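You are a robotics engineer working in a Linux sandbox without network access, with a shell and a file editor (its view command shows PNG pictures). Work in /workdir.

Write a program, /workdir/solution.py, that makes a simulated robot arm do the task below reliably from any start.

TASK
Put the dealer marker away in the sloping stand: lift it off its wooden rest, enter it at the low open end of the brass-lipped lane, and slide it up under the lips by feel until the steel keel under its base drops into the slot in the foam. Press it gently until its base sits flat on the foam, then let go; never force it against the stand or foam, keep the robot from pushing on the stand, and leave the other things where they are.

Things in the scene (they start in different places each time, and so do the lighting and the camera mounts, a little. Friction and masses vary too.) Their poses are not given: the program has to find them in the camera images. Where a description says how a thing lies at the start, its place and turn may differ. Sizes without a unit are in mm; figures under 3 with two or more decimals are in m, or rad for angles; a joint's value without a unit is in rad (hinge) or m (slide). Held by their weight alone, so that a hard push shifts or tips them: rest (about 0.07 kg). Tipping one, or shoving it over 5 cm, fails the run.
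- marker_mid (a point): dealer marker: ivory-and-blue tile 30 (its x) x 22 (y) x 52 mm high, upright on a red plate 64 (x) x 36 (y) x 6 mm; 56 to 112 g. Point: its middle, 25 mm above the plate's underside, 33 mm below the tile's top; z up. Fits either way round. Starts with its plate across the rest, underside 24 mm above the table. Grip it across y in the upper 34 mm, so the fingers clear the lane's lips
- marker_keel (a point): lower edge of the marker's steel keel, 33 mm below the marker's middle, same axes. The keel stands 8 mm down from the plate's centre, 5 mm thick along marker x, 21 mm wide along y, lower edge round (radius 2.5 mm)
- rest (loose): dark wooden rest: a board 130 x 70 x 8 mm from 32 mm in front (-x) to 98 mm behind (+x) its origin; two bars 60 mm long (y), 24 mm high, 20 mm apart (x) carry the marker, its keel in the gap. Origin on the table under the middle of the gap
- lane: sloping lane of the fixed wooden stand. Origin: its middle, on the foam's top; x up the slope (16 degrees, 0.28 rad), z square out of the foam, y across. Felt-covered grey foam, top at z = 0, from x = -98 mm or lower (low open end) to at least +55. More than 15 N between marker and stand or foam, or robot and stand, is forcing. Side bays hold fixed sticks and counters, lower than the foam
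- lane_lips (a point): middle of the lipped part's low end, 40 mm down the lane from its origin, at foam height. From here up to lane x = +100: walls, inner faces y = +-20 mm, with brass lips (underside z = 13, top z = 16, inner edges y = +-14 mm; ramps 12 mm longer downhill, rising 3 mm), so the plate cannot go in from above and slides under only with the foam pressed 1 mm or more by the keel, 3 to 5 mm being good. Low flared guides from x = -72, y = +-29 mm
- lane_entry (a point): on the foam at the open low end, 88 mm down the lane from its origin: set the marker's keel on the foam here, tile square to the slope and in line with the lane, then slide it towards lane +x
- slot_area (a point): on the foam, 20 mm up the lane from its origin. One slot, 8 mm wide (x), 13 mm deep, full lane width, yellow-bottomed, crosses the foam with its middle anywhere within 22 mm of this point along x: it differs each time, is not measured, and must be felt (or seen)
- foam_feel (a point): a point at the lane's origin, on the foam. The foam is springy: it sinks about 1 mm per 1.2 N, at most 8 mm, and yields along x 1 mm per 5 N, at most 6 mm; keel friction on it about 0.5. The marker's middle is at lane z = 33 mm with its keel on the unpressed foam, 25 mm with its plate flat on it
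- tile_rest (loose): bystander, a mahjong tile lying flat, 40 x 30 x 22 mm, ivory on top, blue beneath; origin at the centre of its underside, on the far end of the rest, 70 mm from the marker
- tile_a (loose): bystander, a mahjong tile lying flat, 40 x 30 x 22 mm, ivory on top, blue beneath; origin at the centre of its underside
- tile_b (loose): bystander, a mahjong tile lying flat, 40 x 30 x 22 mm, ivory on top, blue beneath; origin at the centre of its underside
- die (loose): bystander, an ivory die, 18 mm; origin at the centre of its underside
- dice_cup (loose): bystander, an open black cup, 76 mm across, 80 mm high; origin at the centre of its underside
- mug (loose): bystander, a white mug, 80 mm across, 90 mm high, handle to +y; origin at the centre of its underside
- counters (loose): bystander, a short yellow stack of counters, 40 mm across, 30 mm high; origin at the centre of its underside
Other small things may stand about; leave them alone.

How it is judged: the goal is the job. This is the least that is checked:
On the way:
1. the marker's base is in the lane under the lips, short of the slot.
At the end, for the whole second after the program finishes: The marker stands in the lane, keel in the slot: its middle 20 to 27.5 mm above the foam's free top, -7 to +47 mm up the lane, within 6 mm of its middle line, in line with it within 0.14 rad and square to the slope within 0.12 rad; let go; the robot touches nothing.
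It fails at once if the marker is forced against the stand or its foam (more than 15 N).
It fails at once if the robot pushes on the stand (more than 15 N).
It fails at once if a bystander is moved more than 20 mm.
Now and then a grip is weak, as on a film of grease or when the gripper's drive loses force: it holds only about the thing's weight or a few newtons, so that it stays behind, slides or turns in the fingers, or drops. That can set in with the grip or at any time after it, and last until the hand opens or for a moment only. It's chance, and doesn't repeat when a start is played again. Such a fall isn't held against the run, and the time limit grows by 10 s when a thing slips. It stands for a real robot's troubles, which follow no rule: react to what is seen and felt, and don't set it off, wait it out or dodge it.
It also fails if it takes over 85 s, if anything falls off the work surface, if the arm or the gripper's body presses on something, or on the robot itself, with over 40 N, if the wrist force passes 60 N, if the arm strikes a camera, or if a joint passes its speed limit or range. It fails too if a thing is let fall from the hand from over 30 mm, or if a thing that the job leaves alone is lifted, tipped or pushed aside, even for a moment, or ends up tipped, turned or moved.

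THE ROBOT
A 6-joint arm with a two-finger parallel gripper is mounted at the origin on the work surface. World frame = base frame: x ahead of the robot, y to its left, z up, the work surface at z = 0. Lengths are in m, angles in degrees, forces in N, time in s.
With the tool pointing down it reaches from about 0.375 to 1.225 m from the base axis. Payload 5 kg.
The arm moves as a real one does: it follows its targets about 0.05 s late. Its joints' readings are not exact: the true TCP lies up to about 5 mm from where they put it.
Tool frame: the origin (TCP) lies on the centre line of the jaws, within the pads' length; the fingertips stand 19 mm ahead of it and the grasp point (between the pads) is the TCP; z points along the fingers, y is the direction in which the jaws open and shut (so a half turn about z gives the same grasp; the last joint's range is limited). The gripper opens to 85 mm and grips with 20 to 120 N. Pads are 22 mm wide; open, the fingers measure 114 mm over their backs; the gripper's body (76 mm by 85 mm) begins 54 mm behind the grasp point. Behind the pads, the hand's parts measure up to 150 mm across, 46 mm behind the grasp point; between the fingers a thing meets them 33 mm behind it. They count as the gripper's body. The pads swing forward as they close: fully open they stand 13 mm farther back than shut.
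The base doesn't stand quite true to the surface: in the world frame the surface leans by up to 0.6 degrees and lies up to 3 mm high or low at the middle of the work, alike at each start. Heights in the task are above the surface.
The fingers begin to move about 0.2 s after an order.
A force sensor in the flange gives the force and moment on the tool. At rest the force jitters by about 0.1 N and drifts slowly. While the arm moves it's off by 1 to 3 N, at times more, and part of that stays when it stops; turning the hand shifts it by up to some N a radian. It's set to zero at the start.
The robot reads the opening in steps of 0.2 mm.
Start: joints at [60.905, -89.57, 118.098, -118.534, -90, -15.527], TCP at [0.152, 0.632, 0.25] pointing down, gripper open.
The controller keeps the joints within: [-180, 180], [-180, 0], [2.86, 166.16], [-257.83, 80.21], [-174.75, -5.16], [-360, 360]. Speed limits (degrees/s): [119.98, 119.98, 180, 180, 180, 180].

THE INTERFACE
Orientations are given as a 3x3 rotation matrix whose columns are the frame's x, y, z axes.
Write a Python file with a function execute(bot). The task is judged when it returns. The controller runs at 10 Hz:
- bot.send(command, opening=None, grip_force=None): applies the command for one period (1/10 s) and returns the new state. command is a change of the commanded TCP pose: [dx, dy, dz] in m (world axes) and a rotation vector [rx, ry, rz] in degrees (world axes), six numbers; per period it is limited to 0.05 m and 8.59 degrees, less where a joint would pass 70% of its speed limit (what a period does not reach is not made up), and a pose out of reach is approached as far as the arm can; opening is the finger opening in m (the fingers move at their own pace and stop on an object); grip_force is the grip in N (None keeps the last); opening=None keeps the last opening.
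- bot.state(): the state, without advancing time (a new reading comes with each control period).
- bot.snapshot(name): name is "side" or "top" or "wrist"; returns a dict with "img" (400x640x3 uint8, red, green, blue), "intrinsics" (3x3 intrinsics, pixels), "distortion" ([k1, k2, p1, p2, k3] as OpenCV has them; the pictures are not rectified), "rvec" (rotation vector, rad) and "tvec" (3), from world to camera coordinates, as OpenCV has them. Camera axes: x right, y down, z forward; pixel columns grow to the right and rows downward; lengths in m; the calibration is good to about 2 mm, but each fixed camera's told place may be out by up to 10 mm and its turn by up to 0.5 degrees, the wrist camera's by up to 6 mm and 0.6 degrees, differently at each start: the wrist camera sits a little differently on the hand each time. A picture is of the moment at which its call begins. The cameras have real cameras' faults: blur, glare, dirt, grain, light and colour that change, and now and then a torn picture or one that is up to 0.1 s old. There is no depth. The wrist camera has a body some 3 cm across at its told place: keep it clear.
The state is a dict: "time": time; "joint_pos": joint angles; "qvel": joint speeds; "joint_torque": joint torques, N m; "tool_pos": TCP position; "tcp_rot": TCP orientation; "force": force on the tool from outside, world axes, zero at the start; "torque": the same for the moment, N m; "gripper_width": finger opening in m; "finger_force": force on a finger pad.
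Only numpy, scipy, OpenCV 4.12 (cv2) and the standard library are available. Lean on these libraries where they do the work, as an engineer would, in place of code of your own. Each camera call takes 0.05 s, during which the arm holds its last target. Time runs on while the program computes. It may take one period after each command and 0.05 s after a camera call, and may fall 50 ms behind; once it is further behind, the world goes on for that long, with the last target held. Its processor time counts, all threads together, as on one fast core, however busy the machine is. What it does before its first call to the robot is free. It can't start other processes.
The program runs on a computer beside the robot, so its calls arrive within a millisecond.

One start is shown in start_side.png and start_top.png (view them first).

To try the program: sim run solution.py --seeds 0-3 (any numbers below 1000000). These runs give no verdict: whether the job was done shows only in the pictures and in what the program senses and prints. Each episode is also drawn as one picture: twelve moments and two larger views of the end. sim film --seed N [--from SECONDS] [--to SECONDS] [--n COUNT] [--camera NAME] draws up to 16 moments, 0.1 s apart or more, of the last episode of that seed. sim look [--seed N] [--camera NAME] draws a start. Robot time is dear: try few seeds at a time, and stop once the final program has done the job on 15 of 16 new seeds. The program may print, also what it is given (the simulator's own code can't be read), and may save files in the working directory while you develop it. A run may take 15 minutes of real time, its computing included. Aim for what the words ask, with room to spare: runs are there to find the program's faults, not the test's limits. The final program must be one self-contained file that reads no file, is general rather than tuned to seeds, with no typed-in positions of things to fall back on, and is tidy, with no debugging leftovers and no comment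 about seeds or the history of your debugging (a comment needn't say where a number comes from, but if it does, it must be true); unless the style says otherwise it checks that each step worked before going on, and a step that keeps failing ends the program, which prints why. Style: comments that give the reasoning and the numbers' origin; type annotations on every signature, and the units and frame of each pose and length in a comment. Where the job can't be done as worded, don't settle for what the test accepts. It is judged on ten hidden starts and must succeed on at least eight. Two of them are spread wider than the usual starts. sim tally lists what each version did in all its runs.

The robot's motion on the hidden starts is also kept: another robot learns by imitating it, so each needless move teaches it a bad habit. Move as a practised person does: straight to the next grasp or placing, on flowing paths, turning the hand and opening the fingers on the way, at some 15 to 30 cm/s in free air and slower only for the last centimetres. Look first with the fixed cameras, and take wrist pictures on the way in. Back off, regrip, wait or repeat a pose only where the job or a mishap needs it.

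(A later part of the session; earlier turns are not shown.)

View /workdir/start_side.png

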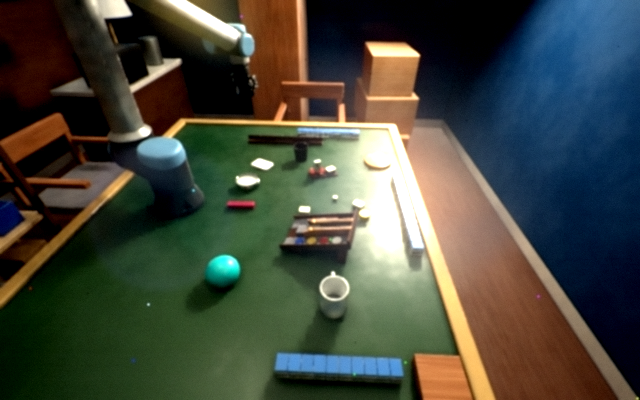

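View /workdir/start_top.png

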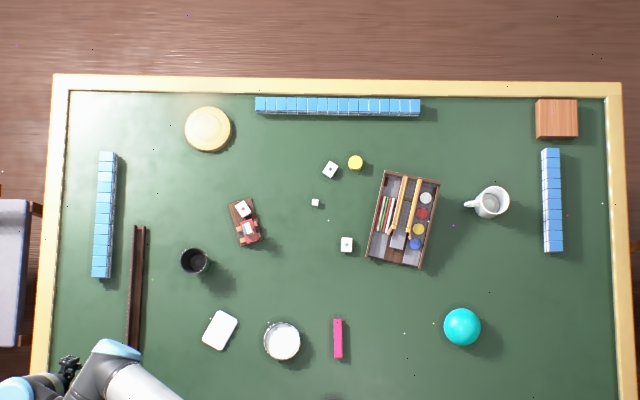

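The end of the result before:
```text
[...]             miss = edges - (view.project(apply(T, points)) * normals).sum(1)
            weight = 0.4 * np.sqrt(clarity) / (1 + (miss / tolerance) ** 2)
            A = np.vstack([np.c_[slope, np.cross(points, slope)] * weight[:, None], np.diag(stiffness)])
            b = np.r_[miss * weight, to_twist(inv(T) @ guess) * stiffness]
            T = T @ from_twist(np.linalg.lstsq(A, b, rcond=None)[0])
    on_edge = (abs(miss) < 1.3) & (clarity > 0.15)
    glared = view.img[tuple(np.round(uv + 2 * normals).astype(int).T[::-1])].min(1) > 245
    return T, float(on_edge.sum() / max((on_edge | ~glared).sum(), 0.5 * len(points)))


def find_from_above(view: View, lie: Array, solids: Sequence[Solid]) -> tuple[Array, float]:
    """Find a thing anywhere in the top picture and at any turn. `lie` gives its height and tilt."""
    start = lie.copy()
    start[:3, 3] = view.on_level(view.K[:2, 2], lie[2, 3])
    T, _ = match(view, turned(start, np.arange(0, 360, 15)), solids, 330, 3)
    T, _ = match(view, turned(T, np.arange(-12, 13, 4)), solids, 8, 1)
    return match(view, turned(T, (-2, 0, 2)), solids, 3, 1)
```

```bash
cd /workdir && sed -n 205,545p dev/p2.py
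```

```bash
cd /workdir && python3 -c "
import pickle,numpy as np
np.set_printoptions(precision=1,suppress=True,linewidth=200)
log,shots=pickle.load(open('data/r186396.pkl','rb'))
for a,s in log[-22:]:
    print(round(s['time'],2),np.array(s['tool_pos'])*1e3,np.array(s['tcp_rot'])[:,2]*10,np.array(s['force']),round(s['gripper_width']*1e3,1),round(s['finger_force'],1))
"; sim film --seed 24 --from 9.6 --to 11.1 --n 8 --camera wrist;  sim film --seed 24 --from 9.6 --to 11.1 --n 8 --camera side
```

```text
        """Move the TCP to goal(). watch(way to go, m) is called each period and may change the
        goal; the change is blended in without stopping."""
        end = goal()
        path = plan(self.target, end, via, turn)
        eased = correction = np.zeros(6)
        for k, (T, to_go) in enumerate(path + [path[-1]] * 10):
            wanted = difference(goal(), end)
            if k >= len(path) and norm((wanted - correction) * (1, 1, 1, 0.05, 0.05, 0.05)) < 0.7 * MM:
                break
            eased = eased + np.clip(0.6 * (wanted - eased), -BLEND_LIMIT, BLEND_LIMIT)
            correction = correction + 0.75 * (eased - correction)
            self.step(displaced(T, correction))
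            if watch:
                watch(to_go)


# ---------------------------------------------------------------- the job

SLOPE = 0.28  # rad
LANE_HEIGHT = 0.073  # m, of the lane's origin above the table, measured in wrist pictures
REST_HEIGHT = 0.024  # m, of the marker's underside on the rest
KEEL = 8 * MM  # below the plate
HOVER = np.array([-88, 0, 4]) * MM  # lane frame: the keel just above the entry, where feeling begins
TUCKED_X = -72 * MM  # lane x of the keel from which on the lips hold the plate's front end down
SLOT_RANGE = (-8 * MM, 46 * MM)  # lane x within which the keel can drop: the slot's range and half its width
FOAM_STIFFNESS = 1.2 / MM  # N/m
# Measured at the entry, the foam turns ten times stiffer a little beyond 3 mm, so the low end of
# the good 3 to 5 mm is used, and every press creeps up on its force.
SLIDE_PUSH = 3 * MM * FOAM_STIFFNESS  # N
SEAT_PUSH = 3.0  # N, enough to be sure that the plate is down
NO_PUSH = 1.9  # N; half the sliding push, and over three times the noise of a slow move
DEEPEST = -7.5 * MM  # lane z of the sliding keel beyond which the pictures cannot be to blame
SEATED, ON_KEEL = -1 * MM, KEEL - 1 * MM  # lane z of a free marker's plate; its weight sinks the foam 1 mm
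FORCE_LIMIT = 10.0  # N; leaves room for one more period's rise below the 15 N that is forcing
SET_DOWN = 6 * MM  # above a hard surface, twice a picture's error in height, setting down goes on by feel
WEIGHT = 0.8  # N, of a marker of middling mass

# The TCP in the marker's frame. 46 mm up puts the fingertips at 27 mm: 3 mm inside the zone
# to be gripped, 11 mm above the lips at the end.
GRASP = pose((0, 0, 46 * MM), roll=np.pi)
HALF_TURN = pose(yaw=np.pi)
OPEN = 0.048  # m: 13 mm clear on each side of the tile, yet narrow beside the neighbours
EMPTY = 0.017  # m; fingers closer than this do not hold the 22 mm tile

# How far a guess of the marker's pose may be off (twist, its own frame).
LEVEL = (0.01, 0.01, 0.005, 0.01, 0.01, 0.1)  # standing on the rest
IN_HAND = (0.004, 0.002, 0.004, 0.01, 0.05, 0.015)  # the pads fix all but x, z and pitch
UNMOVED = (0.0015, 0.002, 0.0015, 0.01, 0.015, 0.015)  # in the hand, if it has not slipped
IN_LANE = (0.01, 0.002, 0.001, 0.01, 0.007, 0.03)  # foam, walls and lips fix all but x
CLOSELY = (0.003, 0.003, 0.003, 0.03, 0.03, 0.03)  # just measured in a still picture
ANYHOW = (0.01, 0.01, 0.01, 0.15, 0.15, 0.15)
SEEN = 0.45  # share of a model's outline that must lie on edges for a fit to count
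SLIP_PIXELS = 8.0  # about 3 mm at the held marker, more than the error of the grasp

# The ways the marker comes to lie on a flat surface, worked out from its sizes: on the keel
# and an end of the plate, or on an edge of the plate and one of the tile's top.
STANDING = [pose((0, 0, 7.8 * MM), pitch=s * 0.25) for s in (-1, 1)]
LYING = ([pose((0, 0, 18.6 * MM), roll=s * 1.70) for s in (-1, 1)]
         + [pose((0, 0, 32.3 * MM), pitch=s * 1.89) for s in (-1, 1)])


def either_way(T: Array, like: Array) -> Array:
    """A pose or its half turn about its own z, whichever has its x axis nearer to that of `like`."""
    return T if T[:3, 0] @ like[:3, 0] >= 0 else T @ HALF_TURN


def due(marks: list[float], value: float) -> bool:
    """Whether a falling value has passed the next of the marks, which is then used up."""
    passed = [mark for mark in marks if value <= mark]
    del marks[:len(passed)]
    return bool(passed)


def behind(tool: Array, distance: float) -> Array:
    """The point (m) that far back from the TCP along the fingers."""
    return tool[:3, 3] - distance * tool[:3, 2]


def reachable(tool: Array) -> bool:
    """Whether the arm can safely take this TCP pose near the table. Its wrist, some 0.28 m behind
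    the TCP, must keep outside the least reach, and hangs low when the tool points far outwards."""
    outwards = tool[:2, 2] @ tool[:2, 3] / norm(tool[:2, 3])
    return tool[2, 2] < -0.3 and outwards < 0.8 and norm(behind(tool, 0.28)[:2]) > 0.375


class Job:
    """What is known of the scene, and the steps of the job."""

    def __init__(self, bot: Any) -> None:
        self.arm = Arm(bot)
        self.arm.calibrate()
        self.marker, self.lane, self.others = self.survey()  # the marker's pose when last standing free
        self.rest = self.marker  # the marker's pose on the rest
        self.table = 0.0  # m, the felt's height
        self.held = inv(GRASP)  # the marker's pose in the tool frame
        self.held_width = 0.0  # m, the fingers' opening when they gripped it
        self.force_zero = np.zeros(3)  # N, world axes
        self.slot_sightings: list[float] = []  # m, lane x

    def run(self) -> None:
        """Do the job; after a mishap, take a new grip and go on from wherever the marker is."""
        first_step = self.pick
        for _ in range(8):
            try:
                first_step()
                if not self.in_the_lane(self.arm.target @ self.held):
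                    self.carry()
                self.insert()
                self.release()
                return
            except Mishap as what:
                print(f"At {self.arm.state['time']:.1f} s: {what}.")
                first_step = self.recover
        raise Failure("the marker keeps getting away")

    # ---- seeing

    def survey(self) -> tuple[Array, Array, Array]:
        """From the top camera: rough poses of the marker and the lane, and the other things' tops."""
        loaded_rest = REST + marker_model(UP)
        for least in (0.5, 0.5, 0.45, 0.4):  # true matches score about 0.7, false ones up to 0.4
            view = View(self.arm.bot.snapshot("top"))
            marker, marker_score = find_from_above(view, pose(UP * REST_HEIGHT), loaded_rest)
            lane, lane_score = find_from_above(view, pose(UP * LANE_HEIGHT, pitch=-SLOPE), STAND)
            print('top',marker_score,lane_score,to_twist(marker),to_twist(lane))#DBG
            if min(marker_score, lane_score) > least:
                return marker, lane, clutter(view, [(marker, loaded_rest), (lane, STAND)])
        raise Failure("the top camera does not show the marker and the stand")

    def obstacles(self) -> Array:
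        """World points (m) on the tops of all things but the marker."""
        return np.vstack([self.others, column_tops(self.rest, REST), column_tops(self.lane, STAND)])

    def fit_marker(self, view: View, tool: Array, guess: Array, spread: Sequence[float],
                   reaches: Sequence[int] = (12, 6, 3)) -> tuple[Array, float]:
        """The marker's pose and the fit's quality, in a wrist picture taken at the TCP pose `tool`."""
        parts = marker_model(view.eye(guess))
        if self.in_the_lane(guess):
            parts[1:1] = blockers(inv(guess) @ self.lane, LIPS)  # over the plate, beside the tile
        fingers = blockers(inv(guess) @ tool, finger_model(self.arm.width))
        return fit(view, guess, parts + fingers, spread, reaches)

    def refind_marker(self, view: View, tool: Array, guesses: Sequence[Array],
                      spread: Sequence[float]) -> tuple[Array, float]:
        """The best of several fits, run again so that its guess no longer holds it back."""
        T, quality = max((self.fit_marker(view, tool, guess, spread) for guess in guesses), key=itemgetter(1))
        for _ in range(2):
            T, quality = self.fit_marker(view, tool, T, spread)
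        return T, quality

    def fit_lane(self, view: View, tool: Array, guess: Array) -> tuple[Array, float]:
        """The lane's pose and the fit's quality, in a wrist picture taken at the TCP pose `tool`."""
        marker = tool @ self.held
        hiders = (blockers(inv(guess) @ marker, marker_model(view.eye(marker)))
                  + blockers(inv(guess) @ tool, finger_model(self.arm.width)))
        T,quality=fit(view, guess, STAND + hiders, (0.01, 0.01, 0.01, 0.005, 0.005, 0.05))#DBG
        print('lane',round(self.arm.state['time'],2),round(quality,2),to_twist(T)*[1e3,1e3,1e3,57.3,57.3,57.3])#DBG
        return fit(view, guess, STAND + hiders, (0.01, 0.01, 0.01, 0.005, 0.005, 0.05))

    def check_hold(self) -> tuple[View, Array, bool]:
        """Look at the held marker and update its pose in the hand. Returns the picture, the TCP's
        pose, and whether the marker has slipped."""
        for _ in range(2):  # a picture may be torn
            view, tool = self.arm.look()
            expected = tool @ self.held
            T, quality = self.fit_marker(view, tool, expected, IN_HAND)
            print('hold',round(self.arm.state['time'],2),round(quality,2),'px',round(view.shift(expected,T),1),to_twist(inv(expected) @ T)*[1e3,1e3,1e3,57.3,57.3,57.3],round(self.arm.width*1e3,1),round(self.arm.state['finger_force']))#DBG
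            if quality <= SEEN or view.shift(expected, T) > SLIP_PIXELS:
                turns = [tool @ pose(pitch=a) @ self.held for a in (-0.25, 0.25)]
                slides = [expected @ pose(UP * z) for z in (-0.02, -0.01, 0.01)]
                T, quality = self.refind_marker(view, tool, [T] + turns + slides, IN_HAND)
                # An edge in the background can mislead a wide search, so a close one must agree.
                near, near_quality = self.fit_marker(view, tool, expected, UNMOVED, (4, 3))
                if view.shift(expected, near) < 0.75 * SLIP_PIXELS and near_quality > quality - 0.08:
                    T, quality = near, near_quality
                print('  again',round(quality,2),round(view.shift(expected,T),1),to_twist(inv(expected) @ T)*[1e3,1e3,1e3,57.3,57.3,57.3])#DBG
            if quality > SEEN:
                # A picture gives y well, but z and pitch only to some 2 mm and 0.05 rad:
                # short of a real slip, those known from the grasp are better.
                slipped = view.shift(expected, T) > SLIP_PIXELS
                aside = (inv(expected) @ T)[1, 3]
                self.held = inv(tool) @ T if slipped else self.held @ pose((0, 0.7 * aside, 0))
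                return view, tool, slipped
        if abs(self.arm.width - self.held_width) > 2 * MM:
            raise Mishap("the marker is gone from the fingers")
        return view, tool, False  # the fingers feel it, so the pictures are at fault

    def in_the_lane(self, marker: Array) -> bool:
        """Whether a marker at this pose is upright, with its keel at the lane's foam."""
        T = inv(self.lane) @ marker
        x, y, z = apply(T, -KEEL * UP)
        return -0.105 < x < 0.07 and abs(y) < 0.008 and -0.016 < z < 0.012 and T[2, 2] > 0.9

    # ---- picking up and carrying

    def pick(self) -> None:
        """Fly to the marker on its rest and grip it."""
        rough = self.marker
        try:
            self.grip(GRASP, LEVEL, scenery=REST)
        finally:
            # The top camera's error is much the same everywhere on the table.
            error = np.r_[(self.marker - rough)[:2, 3], 0]
            self.lane = displaced(self.lane, np.r_[error, 0, 0, 0])
            self.others = self.others + error
            self.rest, self.table = self.marker, self.marker[2, 3] - REST_HEIGHT

    def grip(self, grasp: Array, spread: Sequence[float], opening: float = OPEN,
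             way_out: Sequence[Array] = (), scenery: Sequence[Solid] = ()) -> None:
        """Bring the TCP to `grasp` (marker's frame), first by the points `way_out` (m), correcting
        by wrist pictures on the way in, and grip. `scenery` (marker's frame) helps to spot it."""
        arm = self.arm
        marks, seen = [0.17, 0.11, 0.07, 0.03], []  # m to go at each picture; the poses seen

        def watch(to_go: float) -> None:
            if due(marks, to_go):
                view, tool = arm.look()
                T, quality = sight(view, self.marker, [*scenery, *marker_model(view.eye(self.marker))],
                                   lambda guess: self.fit_marker(view, tool, guess, spread))
                print('pick',round(to_go,3),round(quality,2),to_twist(T)*[1e3,1e3,1e3,57.3,57.3,57.3])#DBG
                if quality > SEEN:
                    seen.append(T)
                    self.marker = agreed(seen)
                if to_go < 0.07 and not seen:
                    raise Mishap("the marker does not show on the way in")
            if to_go < 0.007:
                arm.opening = 0.0  # the fingers start 0.2 s later, as the hand arrives

        arm.opening = opening
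        via = [*way_out, *(behind(self.marker @ grasp, d) for d in (0.15, 0.09, 0.04))]
        arm.travel(lambda: self.marker @ grasp, via, (0.2 if way_out else 0, 0.8), watch)
        self.close()

    def close(self) -> None:
        """Shut the fingers on the marker as it stands."""
        arm = self.arm
        arm.opening = 0.0
        self.held = inv(arm.target) @ self.marker
        self.held[1, 3] = 0  # the pads centre it
        for _ in range(12):
            before = arm.width
            arm.step()
            if arm.state["finger_force"] > 2 and abs(arm.width - before) < 1 * MM:
                break
        self.held_width = arm.width
        if arm.width < EMPTY:
            raise Mishap("the fingers missed the tile")
        if arm.weak:
            raise Mishap("the grip is weak")

    def way_over(self, end: Array, lead: Array, least: float) -> list[Array]:
        """Points (m) that take the held marker straight up, level over all that is in its way,
        and down to the TCP pose `end` from the direction `lead`, for at least `least` m."""
        start, stop = self.arm.target[:3, 3], end[:3, 3]
        tops = self.obstacles()
        line = np.linspace(start[:2], stop[:2], 30)
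        near = cdist(tops[:, :2], line).min(1) < 0.045  # the plate's corners reach 37 mm
        height = tops[near, 2].max(initial=0.03) + 0.054 + 0.025  # keel below the TCP, and room to spare
        over = stop + lead * max(least, (max(height, start[2] + 0.03) - stop[2]) / lead[2])
        lifted = np.r_[start[:2], over[2]]
        along = (over - lifted) * min(0.05 / (norm(over - lifted) + 1e-6), 0.35)
        return [(start + lifted) / 2, lifted, lifted + along, over - along, over, (over + stop) / 2]

    def carry(self) -> None:
        """Lift the marker and bring its keel to just above the lane's entry."""
        arm = self.arm
        start = arm.target[:3, 3]
        lift_marks = [-0.012]  # m of sinking: a picture 12 mm up shows whether the marker comes along
        marks, seen = [0.14, 0.095, 0.05, 0.02], []  # m to go at each picture of the lane; the poses seen
        width, slipped = arm.width, False

        def watch(to_go: float) -> None:
            nonlocal width, slipped
            if arm.width < EMPTY:
                raise Mishap("the marker fell from the fingers")
            lane_due = due(marks, to_go)
            # The opening changes a little when the grip fades or the tile nears the fingertips.
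            if due(lift_marks, start[2] - arm.tool()[2, 3]) or lane_due or abs(arm.width - width) > 0.5 * MM:
                width = arm.width
                view, tool, moved = self.check_hold()
                slipped |= moved
                if lane_due:
                    T, quality = sight(view, self.lane, STAND, lambda guess: self.fit_lane(view, tool, guess))
                    if quality > SEEN:
                        seen.append(T)
                        self.lane = agreed(seen)
                    if to_go < 0.05 and not seen:
                        raise Mishap("the lane does not show on the way in")
            # Farther on, the lane is the nearest safe place to take a new grip.
            if (slipped or arm.weak) and self.near_pick_place():
                raise Mishap("the grip gave way at the lift")

        via = self.way_over(self.tool_for(HOVER), self.lane[:3, 2], 0.055)
        arm.travel(lambda: self.tool_for(HOVER), via, (0.15, 0.8), watch)

        # One still moment: the sharpest picture of the lane, and the force's zero at this attitude.
        view, tool, moved = self.check_hold()
        T, quality = self.fit_lane(view, tool, self.lane)
        if quality > SEEN:
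            self.lane = T
        if norm((self.keel(arm.target) - HOVER)[:2]) > 2 * MM:
            arm.travel(lambda: self.tool_for(HOVER))
        arm.step()
        self.force_zero = np.array(arm.state["force"])
        if slipped or moved:  # its pitch is now too unsure for the 2 mm of play under the lips
            raise Mishap("the marker has shifted in the fingers")

    def near_pick_place(self) -> bool:
        """Whether the hand is still above where it took the marker."""
        return norm((self.arm.target - self.marker @ inv(self.held))[:2, 3]) < 0.03

    # ---- in the lane

    def tool_for(self, keel: Array, nose: float = 0) -> Array:
        """The TCP pose that puts the held marker's keel at a point (m, lane frame), in line with
        the lane and its front end `nose` rad down. A marker that has turned in the fingers is
        made up for only so far, since a loose one would just hang plumb."""
        turn = to_twist(GRASP @ either_way(self.held, np.eye(4)))[4]
        T = self.lane @ pose(pitch=np.clip(nose - turn, -0.2, 0.2)) @ GRASP
        T[:3, 3] += apply(self.lane, keel) - apply(T @ self.held, -KEEL * UP)
        return T

    def keel(self, tool: Array) -> Array:
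        """The held marker's keel (m, lane frame) with the TCP at this pose."""
        return apply(inv(self.lane) @ tool @ self.held, -KEEL * UP)

    def force(self) -> Array:
        """The force (N) on the marker, in the lane's axes."""
        return self.lane[:3, :3].T @ (self.arm.state["force"] - self.force_zero)

    def feel(self, keel: Array) -> Array:
        """One guarded period towards a keel point (m, lane frame), which gives way sideways to a
        wall's push. Returns the force (N, lane axes)."""
        if self.arm.weak:
            raise Mishap("the grip has gone weak")
        self.arm.step(self.tool_for(keel))
        force = self.force()
        print('  %.2f'%self.arm.state['time'],keel*1e3,force.round(1),round(self.arm.state['finger_force']),round(self.arm.width*1e3,1))#DBG
        if norm(force) > FORCE_LIMIT:
            self.arm.step(self.tool_for(self.keel(self.arm.tool()) + 0.2 * MM * force))
            raise Mishap("the marker catches")
```

```text
8.75 [457.5 -27.3 181.1] [-1.3  0.7 -9.9] [4.5 2.7 0.5] 50.1 0.0
8.85 [456.6 -29.9 174.7] [-1.4  0.9 -9.9] [5.  1.9 1.2] 50.1 0.0
9.0 [455.8 -31.9 168.1] [-1.5  1.1 -9.8] [4.8 3.  0.3] 50.1 0.0
9.1 [454.8 -33.2 161. ] [-1.6  1.4 -9.8] [4.8 2.7 0.2] 50.1 0.0
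9.2 [454.  -34.4 154.3] [-1.6  1.7 -9.7] [5.6 1.4 0. ] 50.1 0.0
9.3 [453.4 -35.4 147.7] [-1.6  2.1 -9.6] [ 4.9  1.9 -0.1] 50.1 0.0
9.4 [452.9 -35.9 141.1] [-1.6  2.4 -9.6] [4.9 0.9 0.6] 50.1 0.0
9.5 [452.5 -35.8 134.5] [-1.5  2.7 -9.5] [ 4.9 -0.1  1.3] 50.1 0.0
9.6 [452.2 -34.9 127.7] [-1.3  3.1 -9.4] [5.1 0.6 0.2] 50.1 0.0
9.7 [452.2 -33.2 120.8] [-1.2  3.4 -9.3] [ 4.5 -1.1  1.2] 50.1 0.0
9.8 [452.3 -30.7 113.8] [-0.9  3.7 -9.2] [ 5.2 -1.3  0.5] 50.1 0.0
9.95 [452.4 -27.7 106.5] [-0.7  4.1 -9.1] [ 5.7 -0.1  1.6] 50.1 0.0
10.05 [452.2 -24.   98.2] [-0.3  4.4 -9. ] [ 5.9 -0.7 -0.3] 50.1 0.0
10.15 [452.4 -19.1  88.3] [ 0.1  4.7 -8.8] [ 4.3  0.  -0.5] 50.1 0.0
10.25 [453.  -12.   74.7] [ 0.4  4.9 -8.7] [ 4.9 -1.6  2. ] 50.1 0.0
10.4 [453.8  -3.1  58.7] [ 0.6  4.9 -8.7] [ 5.3 -2.5 -0. ] 50.1 0.0
10.5 [454.1   4.7  44.8] [ 0.6  4.9 -8.7] [ 5.9 -1.7  0.6] 50.1 0.0
10.65 [454.7   9.5  35.2] [ 0.6  4.9 -8.7] [ 5.  -1.3  0.9] 50.1 0.0
10.75 [455.   12.4  28.4] [ 0.7  4.9 -8.7] [ 5.4 -0.6  0.4] 50.1 0.0
10.85 [455.2  14.5  23.5] [ 0.7  4.9 -8.7] [ 5.5 -1.5  0.2] 50.1 0.0
10.95 [455.3  16.   20.4] [ 0.7  5.  -8.7] [ 5.8 -0.9 -0.4] 50.1 0.0
11.05 [455.6  16.3  19.4] [ 0.7  5.  -8.7] [-0.6 -5.2 13.4] 50.1 6.5
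picture: /workdir/pics/part_5_24.png
picture: /workdir/pics/part_6_24.png
```

View /workdir/pics/part_5_24.png

View /workdir/pics/part_6_24.png

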